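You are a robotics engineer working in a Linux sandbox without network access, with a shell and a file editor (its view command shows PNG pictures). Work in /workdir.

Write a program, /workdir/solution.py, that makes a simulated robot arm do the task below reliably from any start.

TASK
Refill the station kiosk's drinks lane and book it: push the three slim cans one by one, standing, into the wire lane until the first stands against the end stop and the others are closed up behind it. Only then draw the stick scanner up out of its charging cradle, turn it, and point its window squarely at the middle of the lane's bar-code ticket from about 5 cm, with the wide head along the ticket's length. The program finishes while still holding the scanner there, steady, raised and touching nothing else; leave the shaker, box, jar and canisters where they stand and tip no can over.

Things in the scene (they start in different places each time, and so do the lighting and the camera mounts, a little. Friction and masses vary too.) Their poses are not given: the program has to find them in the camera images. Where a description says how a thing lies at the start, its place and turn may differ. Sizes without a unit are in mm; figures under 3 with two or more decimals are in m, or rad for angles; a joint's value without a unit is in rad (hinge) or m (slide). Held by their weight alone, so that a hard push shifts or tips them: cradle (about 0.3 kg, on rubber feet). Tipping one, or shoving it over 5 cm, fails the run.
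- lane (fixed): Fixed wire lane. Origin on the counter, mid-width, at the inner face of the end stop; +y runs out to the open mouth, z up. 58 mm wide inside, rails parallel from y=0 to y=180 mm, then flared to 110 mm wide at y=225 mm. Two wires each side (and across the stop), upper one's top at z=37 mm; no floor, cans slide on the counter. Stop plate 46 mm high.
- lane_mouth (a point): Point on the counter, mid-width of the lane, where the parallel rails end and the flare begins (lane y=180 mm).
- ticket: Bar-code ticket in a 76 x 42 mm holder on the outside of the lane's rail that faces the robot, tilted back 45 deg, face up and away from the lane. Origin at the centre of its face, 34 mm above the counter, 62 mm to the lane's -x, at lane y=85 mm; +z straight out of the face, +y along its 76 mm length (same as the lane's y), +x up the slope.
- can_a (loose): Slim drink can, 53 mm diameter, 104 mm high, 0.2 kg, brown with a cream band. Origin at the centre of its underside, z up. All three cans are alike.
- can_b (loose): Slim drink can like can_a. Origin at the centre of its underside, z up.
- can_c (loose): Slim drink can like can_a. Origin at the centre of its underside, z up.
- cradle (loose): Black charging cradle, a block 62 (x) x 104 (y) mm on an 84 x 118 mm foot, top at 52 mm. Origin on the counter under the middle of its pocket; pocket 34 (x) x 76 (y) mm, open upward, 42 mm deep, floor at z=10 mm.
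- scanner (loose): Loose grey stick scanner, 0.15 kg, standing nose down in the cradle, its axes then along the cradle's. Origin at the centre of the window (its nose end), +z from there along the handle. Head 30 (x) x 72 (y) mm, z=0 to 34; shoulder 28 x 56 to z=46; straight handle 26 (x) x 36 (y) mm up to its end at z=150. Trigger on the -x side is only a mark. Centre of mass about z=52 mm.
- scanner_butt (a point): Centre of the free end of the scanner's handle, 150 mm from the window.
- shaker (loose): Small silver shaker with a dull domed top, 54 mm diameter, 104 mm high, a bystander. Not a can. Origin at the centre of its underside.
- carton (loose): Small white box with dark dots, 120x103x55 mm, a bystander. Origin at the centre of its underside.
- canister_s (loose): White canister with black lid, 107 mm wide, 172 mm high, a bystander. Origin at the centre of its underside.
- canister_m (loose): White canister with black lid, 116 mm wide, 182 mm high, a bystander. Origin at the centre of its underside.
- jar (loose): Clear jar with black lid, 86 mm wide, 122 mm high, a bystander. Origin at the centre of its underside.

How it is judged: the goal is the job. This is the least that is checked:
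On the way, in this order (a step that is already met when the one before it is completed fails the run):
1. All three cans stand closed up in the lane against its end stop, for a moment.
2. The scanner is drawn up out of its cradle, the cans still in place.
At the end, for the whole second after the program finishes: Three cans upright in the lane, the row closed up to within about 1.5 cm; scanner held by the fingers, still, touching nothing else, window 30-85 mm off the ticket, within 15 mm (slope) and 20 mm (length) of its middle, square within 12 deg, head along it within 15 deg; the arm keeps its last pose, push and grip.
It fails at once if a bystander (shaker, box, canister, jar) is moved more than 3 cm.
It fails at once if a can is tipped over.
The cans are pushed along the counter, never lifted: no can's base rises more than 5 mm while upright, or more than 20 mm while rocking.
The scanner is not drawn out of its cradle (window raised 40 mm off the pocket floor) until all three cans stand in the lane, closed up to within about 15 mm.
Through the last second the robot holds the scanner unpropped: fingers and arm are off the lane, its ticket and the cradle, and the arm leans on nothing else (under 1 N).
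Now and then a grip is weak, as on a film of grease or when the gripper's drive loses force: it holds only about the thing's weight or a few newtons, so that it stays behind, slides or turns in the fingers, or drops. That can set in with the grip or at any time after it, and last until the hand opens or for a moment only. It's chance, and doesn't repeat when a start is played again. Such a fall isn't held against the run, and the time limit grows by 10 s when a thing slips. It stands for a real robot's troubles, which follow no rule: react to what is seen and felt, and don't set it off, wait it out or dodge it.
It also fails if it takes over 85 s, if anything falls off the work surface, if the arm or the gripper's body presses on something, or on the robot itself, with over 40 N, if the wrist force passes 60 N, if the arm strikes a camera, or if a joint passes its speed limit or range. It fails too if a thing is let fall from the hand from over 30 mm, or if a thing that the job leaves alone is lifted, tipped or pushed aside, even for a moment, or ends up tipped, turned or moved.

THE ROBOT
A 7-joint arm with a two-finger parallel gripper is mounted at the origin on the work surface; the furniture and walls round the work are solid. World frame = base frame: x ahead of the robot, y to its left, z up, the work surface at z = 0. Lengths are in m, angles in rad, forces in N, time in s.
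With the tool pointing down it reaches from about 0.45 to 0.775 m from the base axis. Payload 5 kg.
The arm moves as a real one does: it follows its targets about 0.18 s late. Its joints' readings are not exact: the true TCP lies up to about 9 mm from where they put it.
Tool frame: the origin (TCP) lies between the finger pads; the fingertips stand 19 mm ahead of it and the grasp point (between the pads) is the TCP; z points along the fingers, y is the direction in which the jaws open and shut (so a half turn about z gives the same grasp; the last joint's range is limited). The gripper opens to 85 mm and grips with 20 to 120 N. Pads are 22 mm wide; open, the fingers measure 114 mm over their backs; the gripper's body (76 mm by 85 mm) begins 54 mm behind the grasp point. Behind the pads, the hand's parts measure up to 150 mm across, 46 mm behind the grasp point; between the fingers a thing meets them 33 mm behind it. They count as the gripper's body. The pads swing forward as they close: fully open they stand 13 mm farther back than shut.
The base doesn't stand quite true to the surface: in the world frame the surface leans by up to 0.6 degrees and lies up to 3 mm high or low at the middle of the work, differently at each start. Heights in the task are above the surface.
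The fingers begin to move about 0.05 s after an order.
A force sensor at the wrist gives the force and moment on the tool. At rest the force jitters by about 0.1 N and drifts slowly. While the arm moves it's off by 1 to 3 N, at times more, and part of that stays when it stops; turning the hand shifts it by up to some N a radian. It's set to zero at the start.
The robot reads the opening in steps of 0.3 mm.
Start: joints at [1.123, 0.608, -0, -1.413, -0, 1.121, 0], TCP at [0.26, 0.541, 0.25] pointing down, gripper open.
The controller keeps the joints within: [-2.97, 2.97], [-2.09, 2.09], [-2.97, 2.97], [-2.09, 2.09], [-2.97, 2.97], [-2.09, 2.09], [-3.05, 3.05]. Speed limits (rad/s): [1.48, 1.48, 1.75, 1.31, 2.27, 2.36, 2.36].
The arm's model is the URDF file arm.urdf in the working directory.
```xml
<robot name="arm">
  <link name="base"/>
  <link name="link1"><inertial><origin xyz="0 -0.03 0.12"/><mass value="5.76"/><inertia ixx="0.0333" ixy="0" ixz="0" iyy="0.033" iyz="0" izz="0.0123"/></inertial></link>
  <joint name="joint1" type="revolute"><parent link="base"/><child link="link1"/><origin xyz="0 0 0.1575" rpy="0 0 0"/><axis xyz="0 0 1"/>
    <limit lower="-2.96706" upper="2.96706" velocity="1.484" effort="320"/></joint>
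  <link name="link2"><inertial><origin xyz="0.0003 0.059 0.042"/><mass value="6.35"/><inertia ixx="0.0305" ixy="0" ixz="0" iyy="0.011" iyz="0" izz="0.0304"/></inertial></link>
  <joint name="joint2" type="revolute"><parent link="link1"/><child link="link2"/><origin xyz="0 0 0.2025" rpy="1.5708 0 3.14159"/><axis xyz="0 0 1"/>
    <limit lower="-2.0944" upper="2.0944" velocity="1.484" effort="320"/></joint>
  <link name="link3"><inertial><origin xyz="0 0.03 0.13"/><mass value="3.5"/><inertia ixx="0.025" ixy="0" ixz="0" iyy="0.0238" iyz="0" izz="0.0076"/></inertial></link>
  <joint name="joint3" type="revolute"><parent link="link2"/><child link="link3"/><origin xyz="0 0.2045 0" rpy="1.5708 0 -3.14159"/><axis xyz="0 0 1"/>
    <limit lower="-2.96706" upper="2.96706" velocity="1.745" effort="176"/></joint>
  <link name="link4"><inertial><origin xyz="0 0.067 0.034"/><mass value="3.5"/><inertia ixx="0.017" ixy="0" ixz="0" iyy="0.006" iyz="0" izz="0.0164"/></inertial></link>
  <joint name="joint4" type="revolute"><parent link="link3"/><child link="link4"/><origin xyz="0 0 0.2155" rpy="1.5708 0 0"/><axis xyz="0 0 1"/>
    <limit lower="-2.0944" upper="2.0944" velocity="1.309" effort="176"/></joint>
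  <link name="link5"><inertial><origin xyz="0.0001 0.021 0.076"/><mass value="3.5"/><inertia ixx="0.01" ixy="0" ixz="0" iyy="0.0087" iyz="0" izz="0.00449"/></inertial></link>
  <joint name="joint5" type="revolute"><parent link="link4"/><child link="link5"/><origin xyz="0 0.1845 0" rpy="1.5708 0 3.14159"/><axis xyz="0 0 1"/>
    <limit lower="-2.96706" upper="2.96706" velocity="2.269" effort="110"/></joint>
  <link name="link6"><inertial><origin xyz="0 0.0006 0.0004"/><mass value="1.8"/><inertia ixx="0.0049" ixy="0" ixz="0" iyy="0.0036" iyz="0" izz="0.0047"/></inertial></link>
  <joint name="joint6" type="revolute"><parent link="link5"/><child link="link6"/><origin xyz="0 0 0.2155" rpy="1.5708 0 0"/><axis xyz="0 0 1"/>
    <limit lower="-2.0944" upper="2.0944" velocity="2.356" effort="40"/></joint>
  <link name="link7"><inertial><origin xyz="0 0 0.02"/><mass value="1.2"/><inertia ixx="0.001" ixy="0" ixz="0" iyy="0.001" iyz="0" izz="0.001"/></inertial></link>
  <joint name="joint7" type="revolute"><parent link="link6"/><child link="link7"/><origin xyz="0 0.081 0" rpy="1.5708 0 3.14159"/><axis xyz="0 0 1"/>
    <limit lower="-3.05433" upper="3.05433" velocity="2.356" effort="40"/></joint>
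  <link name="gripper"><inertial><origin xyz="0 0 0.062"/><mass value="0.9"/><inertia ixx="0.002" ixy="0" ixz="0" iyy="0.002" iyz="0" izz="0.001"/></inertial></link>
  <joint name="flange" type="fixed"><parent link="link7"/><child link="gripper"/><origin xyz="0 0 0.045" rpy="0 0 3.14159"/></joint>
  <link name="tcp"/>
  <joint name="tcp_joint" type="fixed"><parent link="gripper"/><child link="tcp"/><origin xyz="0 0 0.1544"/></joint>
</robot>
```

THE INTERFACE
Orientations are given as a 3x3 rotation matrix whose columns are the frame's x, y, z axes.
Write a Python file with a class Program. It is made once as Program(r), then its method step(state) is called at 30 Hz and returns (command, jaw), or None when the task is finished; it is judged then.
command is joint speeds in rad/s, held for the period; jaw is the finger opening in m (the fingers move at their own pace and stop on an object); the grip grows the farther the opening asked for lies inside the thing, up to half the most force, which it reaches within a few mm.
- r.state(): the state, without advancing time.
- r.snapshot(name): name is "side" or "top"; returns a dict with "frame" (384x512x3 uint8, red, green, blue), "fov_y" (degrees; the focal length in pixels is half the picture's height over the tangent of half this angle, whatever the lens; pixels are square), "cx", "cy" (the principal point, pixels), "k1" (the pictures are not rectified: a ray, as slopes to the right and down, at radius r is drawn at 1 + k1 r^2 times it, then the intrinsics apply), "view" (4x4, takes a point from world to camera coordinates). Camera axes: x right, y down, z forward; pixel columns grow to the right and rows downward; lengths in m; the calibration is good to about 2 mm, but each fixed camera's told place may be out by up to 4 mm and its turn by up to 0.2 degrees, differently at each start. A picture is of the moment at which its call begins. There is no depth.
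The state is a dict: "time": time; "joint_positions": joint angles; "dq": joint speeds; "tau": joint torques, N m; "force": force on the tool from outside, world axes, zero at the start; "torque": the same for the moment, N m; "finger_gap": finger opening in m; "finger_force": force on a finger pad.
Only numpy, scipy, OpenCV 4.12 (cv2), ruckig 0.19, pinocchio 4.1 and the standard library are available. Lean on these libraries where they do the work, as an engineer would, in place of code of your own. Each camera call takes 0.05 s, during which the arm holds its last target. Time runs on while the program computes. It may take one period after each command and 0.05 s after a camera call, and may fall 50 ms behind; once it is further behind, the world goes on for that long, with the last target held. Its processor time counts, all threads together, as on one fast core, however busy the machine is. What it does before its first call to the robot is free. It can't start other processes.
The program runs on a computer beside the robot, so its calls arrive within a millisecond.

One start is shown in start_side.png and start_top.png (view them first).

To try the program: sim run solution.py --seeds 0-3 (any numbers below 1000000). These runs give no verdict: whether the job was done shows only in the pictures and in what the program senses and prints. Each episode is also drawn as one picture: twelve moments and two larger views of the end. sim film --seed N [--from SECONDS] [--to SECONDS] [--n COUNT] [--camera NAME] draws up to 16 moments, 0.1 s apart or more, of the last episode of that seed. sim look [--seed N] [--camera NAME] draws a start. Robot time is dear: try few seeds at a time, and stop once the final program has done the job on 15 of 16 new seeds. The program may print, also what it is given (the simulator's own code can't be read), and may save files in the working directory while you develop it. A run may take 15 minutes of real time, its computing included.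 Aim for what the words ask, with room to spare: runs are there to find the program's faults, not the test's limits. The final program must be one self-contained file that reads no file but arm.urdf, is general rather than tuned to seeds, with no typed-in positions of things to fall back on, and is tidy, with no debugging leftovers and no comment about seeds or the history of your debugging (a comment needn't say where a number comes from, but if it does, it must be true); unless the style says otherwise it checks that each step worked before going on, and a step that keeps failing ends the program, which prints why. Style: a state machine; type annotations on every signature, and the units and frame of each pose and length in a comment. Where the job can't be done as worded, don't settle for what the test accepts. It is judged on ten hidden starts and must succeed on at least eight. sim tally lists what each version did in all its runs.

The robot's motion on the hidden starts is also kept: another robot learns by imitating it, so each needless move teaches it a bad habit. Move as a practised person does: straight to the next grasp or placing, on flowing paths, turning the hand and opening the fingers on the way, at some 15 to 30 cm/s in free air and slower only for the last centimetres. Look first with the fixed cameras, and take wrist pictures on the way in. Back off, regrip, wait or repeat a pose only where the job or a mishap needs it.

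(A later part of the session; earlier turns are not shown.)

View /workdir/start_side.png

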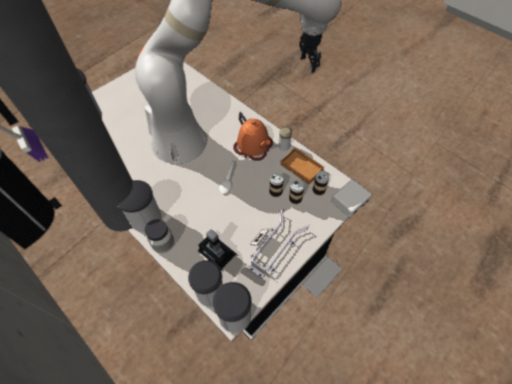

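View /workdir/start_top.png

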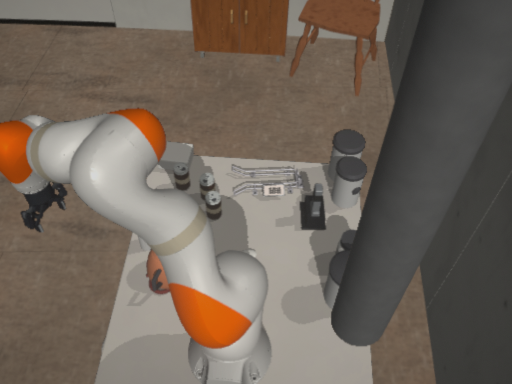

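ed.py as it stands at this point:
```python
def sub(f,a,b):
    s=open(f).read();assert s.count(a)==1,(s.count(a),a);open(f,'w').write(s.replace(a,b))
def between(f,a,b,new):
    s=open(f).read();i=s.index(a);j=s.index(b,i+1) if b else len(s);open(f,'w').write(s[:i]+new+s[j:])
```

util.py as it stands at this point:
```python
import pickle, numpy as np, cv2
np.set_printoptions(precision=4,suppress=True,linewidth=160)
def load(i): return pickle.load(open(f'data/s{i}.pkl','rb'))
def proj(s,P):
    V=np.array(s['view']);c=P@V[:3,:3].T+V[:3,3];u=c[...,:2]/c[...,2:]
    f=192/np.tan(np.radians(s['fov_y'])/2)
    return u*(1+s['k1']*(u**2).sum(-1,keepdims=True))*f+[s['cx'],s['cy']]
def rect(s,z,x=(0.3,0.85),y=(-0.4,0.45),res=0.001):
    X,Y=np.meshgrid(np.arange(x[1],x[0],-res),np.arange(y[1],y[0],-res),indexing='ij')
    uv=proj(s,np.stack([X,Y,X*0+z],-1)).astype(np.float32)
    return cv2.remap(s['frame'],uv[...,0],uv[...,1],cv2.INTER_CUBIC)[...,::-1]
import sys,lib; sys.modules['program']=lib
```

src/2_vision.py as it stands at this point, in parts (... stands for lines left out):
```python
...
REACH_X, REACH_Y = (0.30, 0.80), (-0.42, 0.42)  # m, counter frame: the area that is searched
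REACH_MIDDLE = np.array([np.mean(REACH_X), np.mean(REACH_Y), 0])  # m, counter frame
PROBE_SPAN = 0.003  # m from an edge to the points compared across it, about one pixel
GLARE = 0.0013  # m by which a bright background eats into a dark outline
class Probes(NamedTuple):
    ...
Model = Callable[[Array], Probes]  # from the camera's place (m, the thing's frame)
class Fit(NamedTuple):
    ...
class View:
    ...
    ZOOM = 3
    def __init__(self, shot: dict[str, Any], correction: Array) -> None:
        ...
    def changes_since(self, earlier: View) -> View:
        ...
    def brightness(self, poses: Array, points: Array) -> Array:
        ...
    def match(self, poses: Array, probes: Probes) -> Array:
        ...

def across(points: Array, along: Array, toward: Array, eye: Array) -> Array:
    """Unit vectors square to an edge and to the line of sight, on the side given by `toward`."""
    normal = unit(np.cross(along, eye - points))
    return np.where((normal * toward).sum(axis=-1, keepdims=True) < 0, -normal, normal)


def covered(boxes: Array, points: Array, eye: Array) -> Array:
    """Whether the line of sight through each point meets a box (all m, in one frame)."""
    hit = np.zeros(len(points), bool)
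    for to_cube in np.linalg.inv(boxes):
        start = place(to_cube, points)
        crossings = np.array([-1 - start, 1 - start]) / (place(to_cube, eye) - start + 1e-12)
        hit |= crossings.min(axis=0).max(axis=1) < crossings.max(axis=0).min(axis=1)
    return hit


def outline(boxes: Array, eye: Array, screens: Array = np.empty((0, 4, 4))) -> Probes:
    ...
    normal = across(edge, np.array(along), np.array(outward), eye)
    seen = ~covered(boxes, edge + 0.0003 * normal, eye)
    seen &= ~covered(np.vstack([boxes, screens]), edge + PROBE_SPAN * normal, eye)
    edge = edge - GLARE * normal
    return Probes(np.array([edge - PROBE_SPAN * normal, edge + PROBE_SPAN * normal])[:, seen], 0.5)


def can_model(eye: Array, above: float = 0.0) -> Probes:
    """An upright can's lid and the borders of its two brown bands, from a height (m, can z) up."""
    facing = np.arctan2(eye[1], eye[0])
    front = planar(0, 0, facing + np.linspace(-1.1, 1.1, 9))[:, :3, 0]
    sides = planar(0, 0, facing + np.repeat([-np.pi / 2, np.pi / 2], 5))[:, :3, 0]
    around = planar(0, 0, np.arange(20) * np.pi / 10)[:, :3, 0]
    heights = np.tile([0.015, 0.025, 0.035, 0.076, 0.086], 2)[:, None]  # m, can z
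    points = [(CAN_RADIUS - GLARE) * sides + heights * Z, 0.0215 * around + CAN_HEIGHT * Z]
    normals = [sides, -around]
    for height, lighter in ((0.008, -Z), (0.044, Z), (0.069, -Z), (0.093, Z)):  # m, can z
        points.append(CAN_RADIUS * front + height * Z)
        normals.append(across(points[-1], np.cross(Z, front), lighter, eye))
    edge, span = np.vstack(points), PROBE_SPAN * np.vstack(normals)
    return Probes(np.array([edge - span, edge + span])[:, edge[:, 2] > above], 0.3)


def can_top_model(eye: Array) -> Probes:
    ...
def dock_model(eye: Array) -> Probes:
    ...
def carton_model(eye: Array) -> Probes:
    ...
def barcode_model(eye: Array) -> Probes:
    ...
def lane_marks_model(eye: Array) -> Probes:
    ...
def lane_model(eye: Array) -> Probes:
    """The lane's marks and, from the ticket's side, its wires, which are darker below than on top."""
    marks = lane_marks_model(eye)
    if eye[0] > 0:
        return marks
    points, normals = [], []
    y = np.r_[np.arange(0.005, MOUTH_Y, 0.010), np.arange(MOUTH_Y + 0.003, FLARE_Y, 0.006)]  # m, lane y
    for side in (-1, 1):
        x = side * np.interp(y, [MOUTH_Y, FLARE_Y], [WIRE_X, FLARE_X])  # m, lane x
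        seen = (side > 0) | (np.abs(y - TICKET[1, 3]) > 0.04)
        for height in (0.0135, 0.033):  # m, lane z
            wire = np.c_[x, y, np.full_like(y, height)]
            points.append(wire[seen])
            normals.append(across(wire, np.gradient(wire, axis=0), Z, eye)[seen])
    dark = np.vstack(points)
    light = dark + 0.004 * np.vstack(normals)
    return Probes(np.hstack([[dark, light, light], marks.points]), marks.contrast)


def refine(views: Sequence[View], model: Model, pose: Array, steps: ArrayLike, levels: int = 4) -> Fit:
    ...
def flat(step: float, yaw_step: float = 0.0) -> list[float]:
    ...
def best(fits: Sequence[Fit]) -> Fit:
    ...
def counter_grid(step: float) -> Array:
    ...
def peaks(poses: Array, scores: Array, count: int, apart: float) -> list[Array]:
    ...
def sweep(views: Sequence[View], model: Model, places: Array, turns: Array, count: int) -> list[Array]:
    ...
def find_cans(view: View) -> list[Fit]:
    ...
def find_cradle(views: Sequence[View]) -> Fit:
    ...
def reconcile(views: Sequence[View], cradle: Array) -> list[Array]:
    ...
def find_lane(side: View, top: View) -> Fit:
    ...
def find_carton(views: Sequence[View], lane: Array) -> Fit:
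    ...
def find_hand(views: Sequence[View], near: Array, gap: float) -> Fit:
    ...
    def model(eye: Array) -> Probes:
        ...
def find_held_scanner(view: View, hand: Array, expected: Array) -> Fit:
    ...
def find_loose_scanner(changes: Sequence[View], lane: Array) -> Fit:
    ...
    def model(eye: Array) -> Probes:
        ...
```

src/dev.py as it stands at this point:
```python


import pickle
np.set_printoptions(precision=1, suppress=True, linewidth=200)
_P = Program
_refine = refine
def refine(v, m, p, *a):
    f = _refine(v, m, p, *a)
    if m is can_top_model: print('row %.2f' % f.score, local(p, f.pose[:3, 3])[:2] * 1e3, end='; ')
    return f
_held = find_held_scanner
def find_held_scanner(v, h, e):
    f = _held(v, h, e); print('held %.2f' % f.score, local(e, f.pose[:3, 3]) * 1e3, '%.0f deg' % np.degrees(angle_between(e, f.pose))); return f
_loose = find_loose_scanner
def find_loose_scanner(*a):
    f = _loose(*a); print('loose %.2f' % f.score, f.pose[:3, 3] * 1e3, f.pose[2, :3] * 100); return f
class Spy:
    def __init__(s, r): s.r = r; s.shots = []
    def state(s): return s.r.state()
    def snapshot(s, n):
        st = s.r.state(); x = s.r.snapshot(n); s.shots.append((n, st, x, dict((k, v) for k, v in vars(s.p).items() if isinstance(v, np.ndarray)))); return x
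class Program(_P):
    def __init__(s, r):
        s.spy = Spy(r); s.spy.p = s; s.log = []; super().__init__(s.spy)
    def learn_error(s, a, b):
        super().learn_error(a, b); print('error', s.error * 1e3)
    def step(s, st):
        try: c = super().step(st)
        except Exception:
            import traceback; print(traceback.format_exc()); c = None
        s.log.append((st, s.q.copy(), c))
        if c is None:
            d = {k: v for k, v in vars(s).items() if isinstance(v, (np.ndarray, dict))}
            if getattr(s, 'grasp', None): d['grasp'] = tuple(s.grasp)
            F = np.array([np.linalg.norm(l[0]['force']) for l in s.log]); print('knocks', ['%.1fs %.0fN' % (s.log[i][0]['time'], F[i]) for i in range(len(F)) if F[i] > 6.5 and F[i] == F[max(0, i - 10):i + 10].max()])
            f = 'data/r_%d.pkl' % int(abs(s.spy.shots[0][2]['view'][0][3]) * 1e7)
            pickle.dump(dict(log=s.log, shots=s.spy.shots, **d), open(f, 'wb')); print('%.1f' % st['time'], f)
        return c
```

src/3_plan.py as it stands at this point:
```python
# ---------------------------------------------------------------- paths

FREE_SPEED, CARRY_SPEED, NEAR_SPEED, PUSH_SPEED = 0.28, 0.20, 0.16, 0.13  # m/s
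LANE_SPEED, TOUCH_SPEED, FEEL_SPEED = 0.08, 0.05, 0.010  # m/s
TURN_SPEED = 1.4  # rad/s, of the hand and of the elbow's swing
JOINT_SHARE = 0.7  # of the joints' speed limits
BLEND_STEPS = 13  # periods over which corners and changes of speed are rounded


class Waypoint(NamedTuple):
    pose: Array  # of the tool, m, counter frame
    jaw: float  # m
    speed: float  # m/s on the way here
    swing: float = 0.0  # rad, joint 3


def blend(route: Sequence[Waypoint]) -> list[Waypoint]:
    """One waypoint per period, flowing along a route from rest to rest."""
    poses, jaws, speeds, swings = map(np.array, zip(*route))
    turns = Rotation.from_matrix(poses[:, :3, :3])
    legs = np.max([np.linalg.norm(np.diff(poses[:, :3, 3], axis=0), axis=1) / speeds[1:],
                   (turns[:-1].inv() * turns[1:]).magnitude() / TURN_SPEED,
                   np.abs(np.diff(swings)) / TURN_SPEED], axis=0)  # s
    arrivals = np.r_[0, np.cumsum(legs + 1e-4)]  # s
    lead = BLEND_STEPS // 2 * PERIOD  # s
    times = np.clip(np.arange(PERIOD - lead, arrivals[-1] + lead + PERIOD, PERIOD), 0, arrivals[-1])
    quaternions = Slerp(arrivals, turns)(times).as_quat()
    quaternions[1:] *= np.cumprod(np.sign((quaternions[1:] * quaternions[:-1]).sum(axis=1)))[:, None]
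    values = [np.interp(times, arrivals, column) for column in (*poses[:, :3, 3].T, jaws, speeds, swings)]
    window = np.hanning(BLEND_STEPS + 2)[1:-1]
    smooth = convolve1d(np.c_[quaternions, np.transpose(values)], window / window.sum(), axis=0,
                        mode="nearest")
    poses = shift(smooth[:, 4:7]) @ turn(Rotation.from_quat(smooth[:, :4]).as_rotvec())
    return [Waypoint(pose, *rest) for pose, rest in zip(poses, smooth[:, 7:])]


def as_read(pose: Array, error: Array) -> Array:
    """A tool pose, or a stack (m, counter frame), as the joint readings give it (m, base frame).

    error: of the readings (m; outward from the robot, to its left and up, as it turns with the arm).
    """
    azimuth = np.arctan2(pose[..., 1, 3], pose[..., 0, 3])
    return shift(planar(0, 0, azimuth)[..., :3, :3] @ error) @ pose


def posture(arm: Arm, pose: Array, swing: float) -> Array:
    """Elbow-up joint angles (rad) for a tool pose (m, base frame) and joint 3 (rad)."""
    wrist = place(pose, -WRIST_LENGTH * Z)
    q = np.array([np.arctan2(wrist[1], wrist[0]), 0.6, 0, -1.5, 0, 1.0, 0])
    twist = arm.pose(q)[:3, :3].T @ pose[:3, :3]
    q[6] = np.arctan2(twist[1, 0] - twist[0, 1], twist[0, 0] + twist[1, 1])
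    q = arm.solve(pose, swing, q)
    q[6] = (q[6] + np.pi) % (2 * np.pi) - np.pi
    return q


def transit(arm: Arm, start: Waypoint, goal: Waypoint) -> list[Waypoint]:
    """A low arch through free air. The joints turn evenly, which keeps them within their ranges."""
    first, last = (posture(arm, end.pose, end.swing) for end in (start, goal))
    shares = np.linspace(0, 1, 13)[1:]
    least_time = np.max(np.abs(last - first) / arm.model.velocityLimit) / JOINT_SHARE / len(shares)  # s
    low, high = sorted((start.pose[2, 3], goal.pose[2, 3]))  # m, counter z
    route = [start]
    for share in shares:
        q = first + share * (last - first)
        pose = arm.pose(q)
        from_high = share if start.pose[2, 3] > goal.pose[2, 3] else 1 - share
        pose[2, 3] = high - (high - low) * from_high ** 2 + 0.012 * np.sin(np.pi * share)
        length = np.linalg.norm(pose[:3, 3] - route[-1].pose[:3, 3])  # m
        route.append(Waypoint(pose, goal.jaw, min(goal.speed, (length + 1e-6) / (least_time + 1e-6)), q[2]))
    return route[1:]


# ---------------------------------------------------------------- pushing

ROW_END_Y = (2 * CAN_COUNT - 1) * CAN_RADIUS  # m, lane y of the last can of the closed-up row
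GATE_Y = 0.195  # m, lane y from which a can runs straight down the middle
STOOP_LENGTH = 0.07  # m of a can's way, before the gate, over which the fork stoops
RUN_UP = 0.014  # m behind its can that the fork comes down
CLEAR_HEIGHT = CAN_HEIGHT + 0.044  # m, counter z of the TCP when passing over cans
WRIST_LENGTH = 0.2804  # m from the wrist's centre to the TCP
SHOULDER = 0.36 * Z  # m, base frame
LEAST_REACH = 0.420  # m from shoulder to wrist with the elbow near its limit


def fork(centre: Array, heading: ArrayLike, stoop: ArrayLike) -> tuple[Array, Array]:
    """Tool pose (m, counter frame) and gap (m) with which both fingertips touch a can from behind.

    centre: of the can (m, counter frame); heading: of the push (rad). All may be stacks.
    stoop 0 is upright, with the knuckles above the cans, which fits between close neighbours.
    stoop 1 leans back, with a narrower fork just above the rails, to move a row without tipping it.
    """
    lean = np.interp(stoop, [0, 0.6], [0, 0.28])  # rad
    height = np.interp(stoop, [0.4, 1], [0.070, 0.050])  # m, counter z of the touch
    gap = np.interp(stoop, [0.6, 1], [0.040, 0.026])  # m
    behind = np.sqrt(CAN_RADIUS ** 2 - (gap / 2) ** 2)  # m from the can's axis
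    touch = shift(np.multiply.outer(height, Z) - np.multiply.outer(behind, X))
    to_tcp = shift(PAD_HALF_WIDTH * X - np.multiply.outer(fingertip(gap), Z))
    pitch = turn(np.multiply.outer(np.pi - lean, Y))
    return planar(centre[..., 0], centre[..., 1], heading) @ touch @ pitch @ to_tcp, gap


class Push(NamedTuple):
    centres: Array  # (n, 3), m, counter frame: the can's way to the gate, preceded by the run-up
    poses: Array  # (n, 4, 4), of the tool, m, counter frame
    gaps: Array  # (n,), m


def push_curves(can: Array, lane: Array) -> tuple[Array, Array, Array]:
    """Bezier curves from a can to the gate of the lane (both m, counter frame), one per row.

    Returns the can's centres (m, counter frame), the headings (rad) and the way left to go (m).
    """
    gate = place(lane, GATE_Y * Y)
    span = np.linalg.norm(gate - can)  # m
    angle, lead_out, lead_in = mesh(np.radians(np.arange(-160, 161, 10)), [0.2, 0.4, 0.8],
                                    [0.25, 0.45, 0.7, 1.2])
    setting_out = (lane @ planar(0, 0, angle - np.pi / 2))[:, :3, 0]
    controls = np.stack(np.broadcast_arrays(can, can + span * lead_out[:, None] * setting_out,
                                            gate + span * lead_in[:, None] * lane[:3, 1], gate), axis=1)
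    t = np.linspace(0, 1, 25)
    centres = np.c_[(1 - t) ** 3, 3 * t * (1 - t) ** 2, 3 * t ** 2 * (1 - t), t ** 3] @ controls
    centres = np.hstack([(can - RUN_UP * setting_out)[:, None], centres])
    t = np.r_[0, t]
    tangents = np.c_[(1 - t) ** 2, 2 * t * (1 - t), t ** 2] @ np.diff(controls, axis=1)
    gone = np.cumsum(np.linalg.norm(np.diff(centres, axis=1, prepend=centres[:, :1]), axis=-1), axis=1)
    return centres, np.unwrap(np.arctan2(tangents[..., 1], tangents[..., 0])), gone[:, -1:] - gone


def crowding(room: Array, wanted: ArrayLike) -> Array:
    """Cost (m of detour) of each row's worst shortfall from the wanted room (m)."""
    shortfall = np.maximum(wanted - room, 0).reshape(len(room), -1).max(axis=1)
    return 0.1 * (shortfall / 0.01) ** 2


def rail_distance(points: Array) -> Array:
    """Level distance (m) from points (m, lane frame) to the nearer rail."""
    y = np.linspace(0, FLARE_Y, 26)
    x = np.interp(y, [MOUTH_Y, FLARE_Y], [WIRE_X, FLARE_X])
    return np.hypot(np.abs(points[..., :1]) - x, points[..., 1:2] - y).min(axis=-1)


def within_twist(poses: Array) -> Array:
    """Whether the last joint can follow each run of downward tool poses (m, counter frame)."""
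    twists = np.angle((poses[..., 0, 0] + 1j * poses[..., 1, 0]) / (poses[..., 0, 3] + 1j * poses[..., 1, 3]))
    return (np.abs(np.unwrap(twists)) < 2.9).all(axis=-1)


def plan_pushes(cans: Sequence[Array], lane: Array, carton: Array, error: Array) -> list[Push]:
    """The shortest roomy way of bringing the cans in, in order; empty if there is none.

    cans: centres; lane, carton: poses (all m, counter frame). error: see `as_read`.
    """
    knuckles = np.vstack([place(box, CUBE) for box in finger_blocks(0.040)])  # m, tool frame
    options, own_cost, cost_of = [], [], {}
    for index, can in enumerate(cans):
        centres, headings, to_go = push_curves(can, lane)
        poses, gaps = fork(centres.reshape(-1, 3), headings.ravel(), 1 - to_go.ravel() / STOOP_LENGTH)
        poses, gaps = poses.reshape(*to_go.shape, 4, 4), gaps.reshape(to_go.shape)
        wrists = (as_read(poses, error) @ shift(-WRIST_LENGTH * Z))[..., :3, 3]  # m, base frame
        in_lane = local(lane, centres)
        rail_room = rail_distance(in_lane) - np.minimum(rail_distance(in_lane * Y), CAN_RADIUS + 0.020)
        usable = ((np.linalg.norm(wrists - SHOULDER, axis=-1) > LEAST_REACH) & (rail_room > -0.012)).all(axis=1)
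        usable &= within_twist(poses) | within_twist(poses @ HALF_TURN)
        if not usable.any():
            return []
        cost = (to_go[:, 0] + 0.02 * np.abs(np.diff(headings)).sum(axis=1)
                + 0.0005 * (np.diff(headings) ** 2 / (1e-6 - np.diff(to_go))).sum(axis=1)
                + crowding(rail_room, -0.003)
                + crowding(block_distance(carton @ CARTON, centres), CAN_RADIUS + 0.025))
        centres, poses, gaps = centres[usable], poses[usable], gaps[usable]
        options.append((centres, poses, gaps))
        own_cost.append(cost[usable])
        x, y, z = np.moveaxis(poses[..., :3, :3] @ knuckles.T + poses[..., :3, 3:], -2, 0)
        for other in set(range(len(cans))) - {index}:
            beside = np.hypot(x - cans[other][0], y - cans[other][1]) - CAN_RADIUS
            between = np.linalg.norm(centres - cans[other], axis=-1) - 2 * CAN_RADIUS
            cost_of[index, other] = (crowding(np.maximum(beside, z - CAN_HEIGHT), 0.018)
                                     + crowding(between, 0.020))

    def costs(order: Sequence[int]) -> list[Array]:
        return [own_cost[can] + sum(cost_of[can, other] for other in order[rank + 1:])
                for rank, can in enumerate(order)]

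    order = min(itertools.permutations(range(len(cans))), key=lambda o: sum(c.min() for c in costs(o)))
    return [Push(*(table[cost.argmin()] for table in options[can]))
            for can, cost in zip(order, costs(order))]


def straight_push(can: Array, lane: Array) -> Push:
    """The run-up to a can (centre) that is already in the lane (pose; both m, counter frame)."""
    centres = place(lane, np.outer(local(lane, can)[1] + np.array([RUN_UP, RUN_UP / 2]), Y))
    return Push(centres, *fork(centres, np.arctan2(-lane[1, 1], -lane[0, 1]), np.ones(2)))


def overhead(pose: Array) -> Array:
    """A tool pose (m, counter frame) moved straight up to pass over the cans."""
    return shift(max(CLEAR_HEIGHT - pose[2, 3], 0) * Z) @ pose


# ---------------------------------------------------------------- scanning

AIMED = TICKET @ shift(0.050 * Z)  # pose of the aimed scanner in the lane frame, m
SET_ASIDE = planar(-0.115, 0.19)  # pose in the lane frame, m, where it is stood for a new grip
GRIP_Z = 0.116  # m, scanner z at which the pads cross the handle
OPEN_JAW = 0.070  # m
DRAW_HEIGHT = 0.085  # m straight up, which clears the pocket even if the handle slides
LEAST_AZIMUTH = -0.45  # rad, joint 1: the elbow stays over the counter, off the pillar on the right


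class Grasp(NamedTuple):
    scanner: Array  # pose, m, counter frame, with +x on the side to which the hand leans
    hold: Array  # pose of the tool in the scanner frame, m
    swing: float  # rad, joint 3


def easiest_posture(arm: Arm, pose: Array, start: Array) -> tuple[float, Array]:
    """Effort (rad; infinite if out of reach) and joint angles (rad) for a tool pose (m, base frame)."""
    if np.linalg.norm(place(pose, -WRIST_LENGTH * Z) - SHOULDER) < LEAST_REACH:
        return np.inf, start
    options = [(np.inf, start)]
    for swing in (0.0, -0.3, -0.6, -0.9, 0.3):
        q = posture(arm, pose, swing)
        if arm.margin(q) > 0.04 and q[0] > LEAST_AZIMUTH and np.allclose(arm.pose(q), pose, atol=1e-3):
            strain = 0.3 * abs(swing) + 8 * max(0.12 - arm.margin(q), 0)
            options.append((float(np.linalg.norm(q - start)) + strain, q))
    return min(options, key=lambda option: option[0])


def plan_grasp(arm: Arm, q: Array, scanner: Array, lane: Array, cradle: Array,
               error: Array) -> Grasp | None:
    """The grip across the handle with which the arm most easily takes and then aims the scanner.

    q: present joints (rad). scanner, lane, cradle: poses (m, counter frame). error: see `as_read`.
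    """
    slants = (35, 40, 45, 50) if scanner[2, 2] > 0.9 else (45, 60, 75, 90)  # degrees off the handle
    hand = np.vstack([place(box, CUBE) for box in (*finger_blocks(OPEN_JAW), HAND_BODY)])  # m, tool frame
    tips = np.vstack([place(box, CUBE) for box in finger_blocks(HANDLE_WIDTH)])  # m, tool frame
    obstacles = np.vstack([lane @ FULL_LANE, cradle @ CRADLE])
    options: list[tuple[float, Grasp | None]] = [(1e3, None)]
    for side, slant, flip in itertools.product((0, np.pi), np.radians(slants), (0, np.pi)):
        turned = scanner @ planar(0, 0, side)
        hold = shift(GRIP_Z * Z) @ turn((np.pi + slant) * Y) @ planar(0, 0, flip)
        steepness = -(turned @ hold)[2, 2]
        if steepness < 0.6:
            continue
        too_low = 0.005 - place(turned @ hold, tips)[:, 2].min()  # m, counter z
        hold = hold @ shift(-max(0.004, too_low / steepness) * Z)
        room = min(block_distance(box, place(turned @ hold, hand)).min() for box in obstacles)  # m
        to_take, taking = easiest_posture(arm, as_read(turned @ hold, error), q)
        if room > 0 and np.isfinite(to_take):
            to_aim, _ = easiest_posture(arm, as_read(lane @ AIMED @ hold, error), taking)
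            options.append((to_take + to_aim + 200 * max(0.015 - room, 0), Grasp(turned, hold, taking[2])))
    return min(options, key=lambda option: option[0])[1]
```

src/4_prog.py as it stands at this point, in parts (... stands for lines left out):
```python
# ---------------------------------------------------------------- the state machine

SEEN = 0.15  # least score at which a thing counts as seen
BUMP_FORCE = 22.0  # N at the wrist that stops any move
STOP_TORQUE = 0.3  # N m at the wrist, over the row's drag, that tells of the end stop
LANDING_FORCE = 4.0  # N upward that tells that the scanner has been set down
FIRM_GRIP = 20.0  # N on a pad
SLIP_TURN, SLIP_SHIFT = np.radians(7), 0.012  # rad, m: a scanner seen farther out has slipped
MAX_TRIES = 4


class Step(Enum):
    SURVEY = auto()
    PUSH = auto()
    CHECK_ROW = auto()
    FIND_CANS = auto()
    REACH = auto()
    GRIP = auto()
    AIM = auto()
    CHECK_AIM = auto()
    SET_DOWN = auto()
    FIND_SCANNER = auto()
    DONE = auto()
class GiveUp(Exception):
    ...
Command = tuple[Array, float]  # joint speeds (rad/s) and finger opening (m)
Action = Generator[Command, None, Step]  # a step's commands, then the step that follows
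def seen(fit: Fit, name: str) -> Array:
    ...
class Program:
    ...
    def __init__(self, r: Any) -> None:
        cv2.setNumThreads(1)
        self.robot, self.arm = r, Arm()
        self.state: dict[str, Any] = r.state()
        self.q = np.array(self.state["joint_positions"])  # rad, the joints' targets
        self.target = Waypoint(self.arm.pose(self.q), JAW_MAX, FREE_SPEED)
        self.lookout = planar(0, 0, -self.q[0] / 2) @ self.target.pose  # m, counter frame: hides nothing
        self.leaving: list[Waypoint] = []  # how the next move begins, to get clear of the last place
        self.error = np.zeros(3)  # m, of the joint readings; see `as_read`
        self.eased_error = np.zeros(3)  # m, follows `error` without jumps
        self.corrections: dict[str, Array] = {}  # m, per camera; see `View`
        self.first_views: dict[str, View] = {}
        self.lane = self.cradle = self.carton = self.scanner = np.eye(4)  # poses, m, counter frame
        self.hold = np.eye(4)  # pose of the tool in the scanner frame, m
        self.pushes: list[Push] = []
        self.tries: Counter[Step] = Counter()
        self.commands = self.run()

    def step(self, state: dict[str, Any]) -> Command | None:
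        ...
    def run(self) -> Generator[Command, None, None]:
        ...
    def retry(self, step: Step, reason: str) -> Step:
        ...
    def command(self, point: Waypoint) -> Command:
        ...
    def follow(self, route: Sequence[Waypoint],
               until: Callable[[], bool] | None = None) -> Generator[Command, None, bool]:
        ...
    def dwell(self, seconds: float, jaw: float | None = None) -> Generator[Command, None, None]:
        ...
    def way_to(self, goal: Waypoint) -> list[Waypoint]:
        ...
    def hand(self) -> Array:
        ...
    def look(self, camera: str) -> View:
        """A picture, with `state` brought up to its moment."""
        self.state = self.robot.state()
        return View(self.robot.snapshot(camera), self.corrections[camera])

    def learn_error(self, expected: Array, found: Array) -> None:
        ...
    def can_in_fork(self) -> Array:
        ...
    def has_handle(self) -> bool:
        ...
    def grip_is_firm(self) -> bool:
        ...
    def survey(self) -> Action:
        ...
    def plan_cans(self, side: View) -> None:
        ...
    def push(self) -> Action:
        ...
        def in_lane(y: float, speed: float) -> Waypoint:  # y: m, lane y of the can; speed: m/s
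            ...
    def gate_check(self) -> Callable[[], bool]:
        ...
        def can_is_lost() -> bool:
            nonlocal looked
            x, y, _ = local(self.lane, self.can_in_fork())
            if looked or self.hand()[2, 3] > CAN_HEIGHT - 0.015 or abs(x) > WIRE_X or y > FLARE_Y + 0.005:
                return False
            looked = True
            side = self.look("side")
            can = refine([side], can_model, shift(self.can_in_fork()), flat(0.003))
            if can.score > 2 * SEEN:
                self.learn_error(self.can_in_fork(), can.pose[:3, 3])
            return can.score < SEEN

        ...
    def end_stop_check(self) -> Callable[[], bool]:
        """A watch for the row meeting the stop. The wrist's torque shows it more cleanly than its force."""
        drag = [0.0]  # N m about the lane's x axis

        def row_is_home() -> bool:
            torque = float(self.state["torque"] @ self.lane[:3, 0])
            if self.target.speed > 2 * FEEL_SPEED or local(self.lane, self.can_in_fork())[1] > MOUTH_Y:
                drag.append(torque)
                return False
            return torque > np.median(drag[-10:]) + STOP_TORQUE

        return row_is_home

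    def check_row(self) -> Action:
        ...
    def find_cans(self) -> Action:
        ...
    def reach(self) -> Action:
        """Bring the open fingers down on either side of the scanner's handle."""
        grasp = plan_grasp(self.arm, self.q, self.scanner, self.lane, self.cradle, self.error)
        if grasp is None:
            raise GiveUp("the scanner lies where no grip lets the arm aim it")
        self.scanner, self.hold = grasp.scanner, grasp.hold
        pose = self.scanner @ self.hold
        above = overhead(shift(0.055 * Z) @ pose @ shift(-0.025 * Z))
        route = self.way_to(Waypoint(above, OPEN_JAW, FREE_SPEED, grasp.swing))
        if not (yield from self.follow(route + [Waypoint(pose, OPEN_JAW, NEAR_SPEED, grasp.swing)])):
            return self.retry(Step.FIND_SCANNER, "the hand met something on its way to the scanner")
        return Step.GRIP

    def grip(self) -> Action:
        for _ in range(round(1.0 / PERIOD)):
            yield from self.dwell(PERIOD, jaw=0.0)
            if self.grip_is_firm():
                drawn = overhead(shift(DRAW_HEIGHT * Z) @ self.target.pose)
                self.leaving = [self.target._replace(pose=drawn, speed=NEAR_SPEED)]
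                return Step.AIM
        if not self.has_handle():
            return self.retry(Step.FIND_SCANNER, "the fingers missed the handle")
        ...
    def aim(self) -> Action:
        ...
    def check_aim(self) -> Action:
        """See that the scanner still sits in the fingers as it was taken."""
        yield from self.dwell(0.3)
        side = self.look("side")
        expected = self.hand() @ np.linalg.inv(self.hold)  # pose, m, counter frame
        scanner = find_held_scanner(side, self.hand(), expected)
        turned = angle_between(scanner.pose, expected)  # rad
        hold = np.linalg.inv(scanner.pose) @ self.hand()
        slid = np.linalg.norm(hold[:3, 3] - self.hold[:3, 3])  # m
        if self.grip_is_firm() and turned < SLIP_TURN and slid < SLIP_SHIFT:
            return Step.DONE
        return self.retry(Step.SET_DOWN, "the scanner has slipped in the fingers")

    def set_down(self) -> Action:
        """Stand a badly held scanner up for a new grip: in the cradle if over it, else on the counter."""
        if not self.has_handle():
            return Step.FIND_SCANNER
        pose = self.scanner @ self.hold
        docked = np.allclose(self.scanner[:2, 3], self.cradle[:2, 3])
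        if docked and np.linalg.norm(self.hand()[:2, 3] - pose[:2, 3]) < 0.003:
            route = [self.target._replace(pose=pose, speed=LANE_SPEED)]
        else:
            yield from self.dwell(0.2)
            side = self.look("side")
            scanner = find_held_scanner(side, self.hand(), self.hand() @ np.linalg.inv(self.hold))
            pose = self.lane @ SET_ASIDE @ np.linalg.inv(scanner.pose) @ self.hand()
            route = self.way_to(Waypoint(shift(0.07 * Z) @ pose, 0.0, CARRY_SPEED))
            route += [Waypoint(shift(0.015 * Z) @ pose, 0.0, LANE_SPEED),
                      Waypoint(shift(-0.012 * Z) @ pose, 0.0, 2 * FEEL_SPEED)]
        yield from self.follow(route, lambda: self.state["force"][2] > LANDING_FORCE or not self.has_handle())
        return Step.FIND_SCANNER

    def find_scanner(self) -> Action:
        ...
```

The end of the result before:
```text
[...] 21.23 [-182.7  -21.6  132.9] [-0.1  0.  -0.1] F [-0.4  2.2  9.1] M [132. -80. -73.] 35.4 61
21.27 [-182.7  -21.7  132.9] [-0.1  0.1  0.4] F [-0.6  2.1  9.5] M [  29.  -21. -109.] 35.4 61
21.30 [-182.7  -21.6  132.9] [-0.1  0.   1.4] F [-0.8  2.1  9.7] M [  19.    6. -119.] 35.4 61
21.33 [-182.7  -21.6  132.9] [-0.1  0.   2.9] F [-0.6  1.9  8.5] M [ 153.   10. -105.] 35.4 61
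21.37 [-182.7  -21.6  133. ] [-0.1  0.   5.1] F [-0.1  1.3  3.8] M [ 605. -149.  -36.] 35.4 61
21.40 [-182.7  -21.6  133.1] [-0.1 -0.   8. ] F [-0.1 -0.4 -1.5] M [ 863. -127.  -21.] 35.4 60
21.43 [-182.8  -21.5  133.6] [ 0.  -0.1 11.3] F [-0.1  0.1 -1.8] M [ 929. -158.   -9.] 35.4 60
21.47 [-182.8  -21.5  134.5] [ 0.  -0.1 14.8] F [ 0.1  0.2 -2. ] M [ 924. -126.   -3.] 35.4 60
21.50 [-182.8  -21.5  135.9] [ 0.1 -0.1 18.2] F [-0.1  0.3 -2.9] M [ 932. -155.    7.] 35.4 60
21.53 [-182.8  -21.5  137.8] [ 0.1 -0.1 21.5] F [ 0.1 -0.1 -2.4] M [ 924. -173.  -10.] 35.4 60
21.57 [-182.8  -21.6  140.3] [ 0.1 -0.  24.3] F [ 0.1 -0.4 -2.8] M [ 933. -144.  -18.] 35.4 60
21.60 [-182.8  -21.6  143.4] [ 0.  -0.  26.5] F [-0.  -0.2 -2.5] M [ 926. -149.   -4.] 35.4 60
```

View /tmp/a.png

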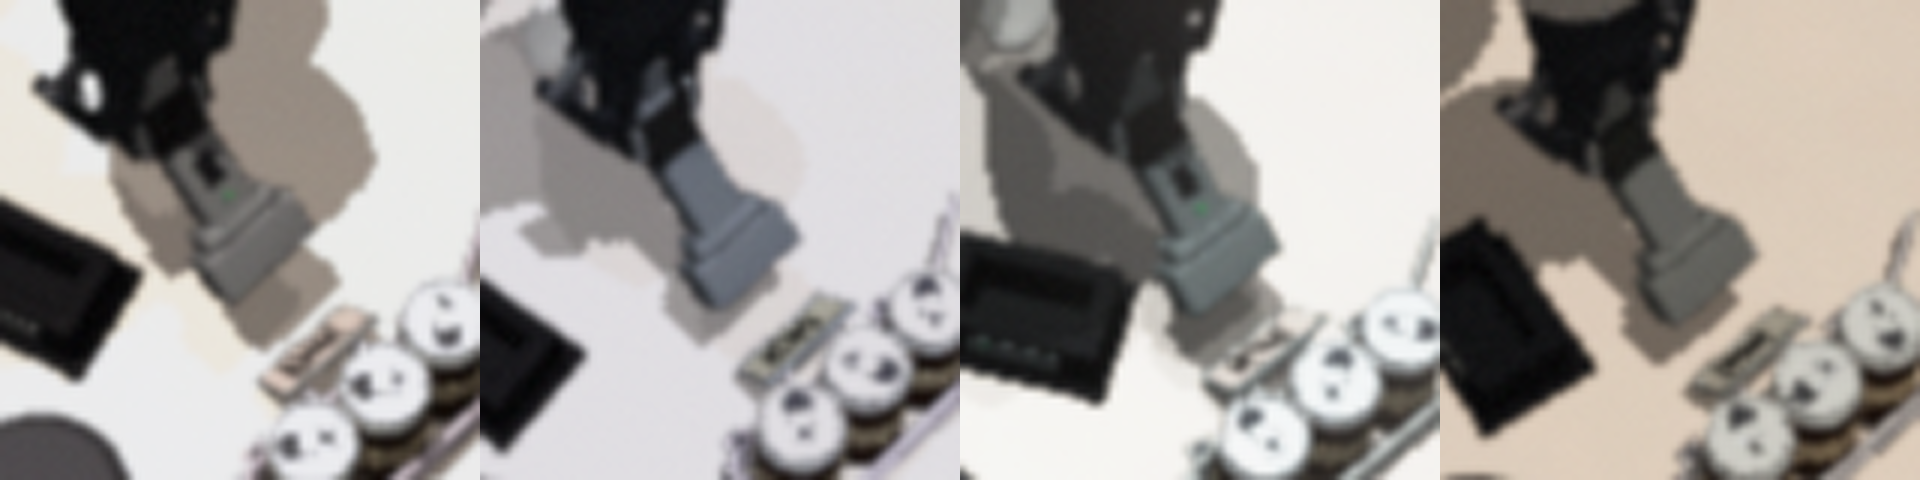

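```bash
cd /workdir; python - <<'E'
from ed import *
f='src/2_vision.py'
between(f,"def covered","def can_model",'''def covered(boxes: Array, points: Array, eye: Array, behind_too: bool = True) -> Array:
    """Whether the line of sight through each point meets a box (all m, in one frame)."""
    hit = np.zeros(len(points), bool)
    for to_cube in np.linalg.inv(boxes):
        start = place(to_cube, points)
        crossings = np.array([-1 - start, 1 - start]) / (place(to_cube, eye) - start + 1e-12)
        enters, leaves = crossings.min(axis=0).max(axis=1), crossings.max(axis=0).min(axis=1)
        hit |= (enters < leaves) & (behind_too | (leaves > 0))
    return hit


def box_edges(boxes: Array) -> Array:
    """Points along the edges of boxes (m, same frame), and the normals of the two faces at each."""
    edges = []
    for box, axis, a, b in itertools.product(boxes, range(3), (-1, 1), (-1, 1)):
        along, first, second = box[:3, [axis, (axis + 1) % 3, (axis + 2) % 3]].T * [[1], [a], [b]]
        count = max(1, int(np.linalg.norm(along) / PROBE_SPAN))
        steps = (2 * np.arange(count)[:, None] + 1) / count - 1
        edges.append([box[:3, 3] + first + second + steps * along, [first] * count, [second] * count])
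    points, first, second = np.hstack(edges)
    return np.array([points, unit(first), unit(second)])


def outline(boxes: Array, eye: Array, screens: Array = NO_BOXES) -> Probes:
    """The silhouette of dark boxes, less the parts that overlap `screens` (all m, in one frame)."""
    edge, first, second = box_edges(boxes)
    normal = across(edge, np.cross(first, second), first + second, eye)
    shown = ~covered(boxes, edge + 0.0003 * normal, eye)
    shown &= ~covered(np.vstack([boxes, screens]), edge + PROBE_SPAN * normal, eye)
    edge = edge - GLARE * normal
    return Probes(np.array([edge - PROBE_SPAN * normal, edge + PROBE_SPAN * normal])[:, shown], 0.5)


def scanner_model(eye: Array, up: Array, screens: Array) -> Probes:
    """The scanner's outline and creases, where the face turned more upward is the lighter.

    eye, screens (m) and the direction `up` are in the scanner frame.
    """
    edge, first, second = box_edges(SCANNER)
    sight = unit(eye - edge)
    shown = np.minimum((first * sight).sum(axis=1), (second * sight).sum(axis=1)) > 0.1
    shown &= np.abs((first - second) @ up) > 0.3
    shown &= ~covered(np.vstack([SCANNER, screens]), edge + 0.001 * (first + second), eye, False)
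    to_lighter = np.where(((first - second) @ up > 0)[:, None], -second, -first)
    span = PROBE_SPAN * across(edge, np.cross(first, second), to_lighter, eye)
    creases = np.array([edge - span, edge + span])[:, shown]
    return Probes(np.hstack([outline(SCANNER, eye, screens).points, creases]), 0.15)


''')
sub(f,"GLARE = ","NO_BOXES = np.empty((0, 4, 4))\nGLARE = ")
s=open(f).read().replace("seen = (side > 0)","shown = (side > 0)").replace("wire[seen]","wire[shown]").replace("eye)[seen]","eye)[shown]");open(f,'w').write(s)
between(f,"def find_held_scanner",None,'''def find_held_scanner(view: View, hand: Array, expected: Array, cradle: Array) -> Fit:
    """The gripped scanner, which may have slid between the pads or turned toward hanging.

    hand, expected, cradle: poses of the tool, an unmoved scanner and the cradle (m, counter frame).
    """
    screens = np.vstack([hand @ finger_blocks(HANDLE_WIDTH), [hand @ HAND_BODY], cradle @ CRADLE])
    in_hand = np.linalg.inv(hand) @ expected  # pose, m, tool frame
    hanging = np.arctan2(np.cross(expected[:3, 2], Z) @ hand[:3, 1], expected[2, 2])  # rad, about tool y
    angle, sideways, slide = mesh(np.radians([-4, -2, 0, 2, 4]), np.arange(-3, 4) * 0.001,
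                                  np.arange(-0.046, 0.009, 0.002))  # rad; m, scanner y; m, scanner z
    moved = turn(np.outer(angle, Y)) @ in_hand @ shift(np.outer(sideways, Y) + np.outer(slide, Z))
    fits = []
    for coarse in np.linspace(0, hanging, int(abs(hanging) / 0.16) + 2):
        pivot = hand @ turn(coarse * Y)
        middle = pivot @ in_hand
        probes = scanner_model(local(middle, view.eye), middle[2, :3], np.linalg.inv(middle) @ screens)
        evidence = min(1.0, np.sqrt(probes.points.shape[1] / 60))  # a few probes match by chance
        scores = evidence * view.match(pivot @ moved, probes)
        fits.append(Fit(pivot @ moved[scores.argmax()], float(scores.max())))
    return best(fits)


def find_docked_scanner(views: Sequence[View], cradle: Array) -> Fit:
    """The handle rising from the cradle (pose: m, counter frame)."""
    def model(eye: Array) -> Probes:
        return scanner_model(eye, Z, np.linalg.inv(DOCKED) @ CRADLE)

    return refine(views, model, cradle @ DOCKED, flat(0.001))


def find_loose_scanner(changes: Sequence[View], lane: Array, cradle: Array) -> Fit:
    """The scanner standing, lying or leaning on the ticket's side of the lane.

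    lane, cradle: poses (m, counter frame).
    """
    def model(eye: Array) -> Probes:
        return outline(SCANNER, eye)

    places = counter_grid(0.005)
    x, y, _ = local(lane, places[:, :3, 3]).T
    places = places[(x < -0.05) & (y < 0.35)]
    corners = np.vstack([place(box, CUBE) for box in SCANNER])  # m, scanner frame
    core = 0.01 * np.array([X, -X, Y, -Y])  # m, counter axes, about the middle of the head
    fits = []
    for pitch, floor in [(pitch, 0.0) for pitch in (0, 30, 45, 60, 75, 90, 105, 120)] + [(90, 0.052)]:
        resting = turn(np.radians(pitch) * Y) @ shift(-0.025 * Z)
        height = floor - place(resting, corners)[:, 2].min()  # m, counter z of the head
        same = np.max([view.brightness(places, core + height * Z).mean(axis=1) for view in changes], axis=0)
        if pitch == 0:  # the emptied pocket has changed too
            same[np.linalg.norm(places[:, :2, 3] - cradle[:2, 3], axis=1) < 0.05] = np.inf
        turns = planar(0, 0, np.arange(48) * np.pi / 24) @ shift(height * Z) @ resting
        rough = sweep(changes, model, places[np.argsort(same)[:500]], turns, 1)[0]
        fits.append(refine(changes, model, rough, [0.002] * 3 + [0.04] * 3, 2))
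    return refine(changes, model, best(fits).pose, [0.001] * 3 + [0.02] * 3, 2)


''')
f='src/3_plan.py'
sub(f,"np.interp(stoop, [0, 0.6], [0, 0.28])","np.interp(stoop, [0, 0.45], [0, 0.28])")
sub(f,"np.interp(stoop, [0.4, 1], [0.070, 0.050])","np.interp(stoop, [0.65, 1], [0.070, 0.052])")
sub(f,"np.interp(stoop, [0.6, 1], [0.040, 0.026])","np.interp(stoop, [0.45, 0.8], [0.040, 0.026])")
f='src/4_prog.py'
sub(f,"if self.target.speed > 2 * FEEL_SPEED or local(self.lane, self.can_in_fork())[1] > MOUTH_Y:","if not -0.012 < local(self.lane, self.can_in_fork())[1] - ROW_END_Y < 0.007 or len(drag) < 10:")
sub(f,"""            if not -0.012 < local(self.lane, self.can_in_fork())[1] - ROW_END_Y < 0.007 or len(drag) < 10:
                drag.append(torque)
                return False
            return torque > np.median(drag[-10:]) + STOP_TORQUE""","""            x, y, _ = local(self.lane, self.can_in_fork())
            if abs(x) > WIRE_X or y > ROW_END_Y + 0.012:
                drag.append(torque)
                return False
            return bool(drag) and torque > np.median(drag[-10:]) + STOP_TORQUE""")
sub(f,"drag = [0.0] ","drag: list[float] = [] ")
sub(f,"STOP_TORQUE = 0.3","STOP_TORQUE = 0.25")
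sub(f,"find_held_scanner(side, self.hand(), expected)","find_held_scanner(side, self.hand(), expected, self.cradle)")
between(f,"        pose = self.scanner @ self.hold\n        docked","        yield from self.follow(route, lambda: self.state[\"force\"][2]",'''        pose = self.scanner @ self.hold
        docked = np.linalg.norm(local(self.cradle @ DOCKED, self.scanner[:3, 3])) < 0.008
        if docked and np.linalg.norm(self.hand()[:2, 3] - pose[:2, 3]) < 0.002:
            route = [self.target._replace(pose=pose, speed=TOUCH_SPEED)]
        else:
            yield from self.dwell(0.2)
            side = self.look("side")
            expected = self.hand() @ np.linalg.inv(self.hold)  # pose, m, counter frame
            scanner, score = find_held_scanner(side, self.hand(), expected, self.cradle)
            pose = self.lane @ SET_ASIDE @ np.linalg.inv(scanner if score > SEEN else expected) @ self.hand()
            lifted = shift(max(pose[2, 3] + 0.07 - self.target.pose[2, 3], 0) * Z) @ self.target.pose
            self.leaving = [self.target._replace(pose=lifted, speed=NEAR_SPEED)]
            route = self.way_to(Waypoint(shift(0.07 * Z) @ pose, 0.0, CARRY_SPEED))
            route += [Waypoint(shift(0.015 * Z) @ pose, 0.0, TOUCH_SPEED),
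                      Waypoint(shift(-0.030 * Z) @ pose, 0.0, 2 * FEEL_SPEED)]
''')
between(f,"        loose = find_loose",None,'''        scanner = find_docked_scanner(views, self.cradle)
        if scanner.score < 2 * SEEN:
            changes = list(map(View.changes_since, views, self.first_views.values()))
            scanner = find_loose_scanner(changes, self.lane, self.cradle)
        self.scanner = seen(scanner, "scanner")
        return Step.REACH
''')
f='src/dev.py'
sub(f,"def find_held_scanner(v, h, e):\n    f = _held(v, h, e)","_dk = find_docked_scanner\ndef find_docked_scanner(*a):\n    f = _dk(*a); print('docked %.2f' % f.score); return f\ndef find_held_scanner(v, h, e, c):\n    f = _held(v, h, e, c)")
sub(f,"        s.log.append","        if st['time'] > 55: c = None\n        s.log.append")
E
cat src/[1234]*.py > lib.py; cat > exp7.py <<'E'
from util import *
from lib import *
import time
np.set_printoptions(precision=1);arm=Arm()
for i in (6,7,17):
    d=pickle.load(open(f'data/run{i}.pkl','rb'));n,st,s,_=d['shots'][-1];v=View(s,d['corrections'][n]);h=as_read(arm.pose(st['joint_positions']),-d['error']);e=h@np.linalg.inv(d['hold'])
    t=time.process_time();f=find_held_scanner(v,h,e,d['cradle']);print(i,f.score,local(e,f.pose[:3,3])*1e3,np.degrees(angle_between(e,f.pose)),time.process_time()-t)
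S=[];O={}
for i in range(40):
    d=load(i);vs=[View(d[n],np.zeros(3)) for n in('side','top')];k=find_cradle(vs).pose;vs=[View(d[n],c) for n,c in zip(('side','top'),reconcile(vs,k))];k=refine(vs,dock_model,k,flat(.003,.03)).pose
    S.append(find_docked_scanner(vs,k).score);F=arm.pose(d['state']['joint_positions'])
    for name,B,sc in(('now',finger_blocks(.085),block(.1,.17,-.2,-.075)),('body',finger_blocks(.085),block(.08,.09,-.2,-.06)),('pads',finger_blocks(.085)[[0,1,5,6]],block(.04,.15,-.2,-.035))):
        h=refine(vs,lambda e:outline(B,e,sc[None]),F,[.004]*3+[0]*3,5);O.setdefault(name,[]).append(local(planar(0,0,1.123),(F-h.pose)[:3,3])*1e3)
print(np.sort(S)*100)
for n,o in O.items(): print(n,np.mean(o,0),np.std(o,0),(np.array(o)[[6,7,17,29],:2]-[[2.7,-4.6],[6.3,-4.4],[9.8,-3.4],[6.3,-9.5]]).ravel())
E
python exp7.py
```

```text
6 0.7197717428207397 [-8.6  3.  -3.5] 3.9999999999956644 0.075902531
7 0.5590897798538208 [-4.4  2.  -5.8] 1.9999999999913807 0.026951211000000086
17 0.7106304168701172 [-4.4  1.  -5.8] 1.9999999999891933 0.02738971900000009
[30.4 51.5 53.  54.4 55.3 56.4 59.  59.6 60.1 62.5 63.2 63.9 64.9 65.5 65.6 66.8 66.9 67.4 67.6 68.1 68.4 68.7 69.8 70.3 70.4 70.5 72.1 72.2 73.3 73.7 74.9
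 75.8 76.7 77.1 77.9 78.  79.6 81.1 83.  91.5]
now [ 3.6 -4.   3.9] [3.  2.3 2.9] [-3.7  1.6 -2.   0.6 -3.6 -1.9 -6.8  0.5]
body [ 2.9 -3.9  3.2] [2.8 2.1 2.8] [-4.4  1.9 -2.8  0.6 -4.8 -1.9 -6.3  1.2]
pads [ 3.7 -4.5  3.6] [3.6 2.9 2.9] [-4.2  0.6 -1.3  0.9 -2.8 -1.9 -9.8 -2. ]
```

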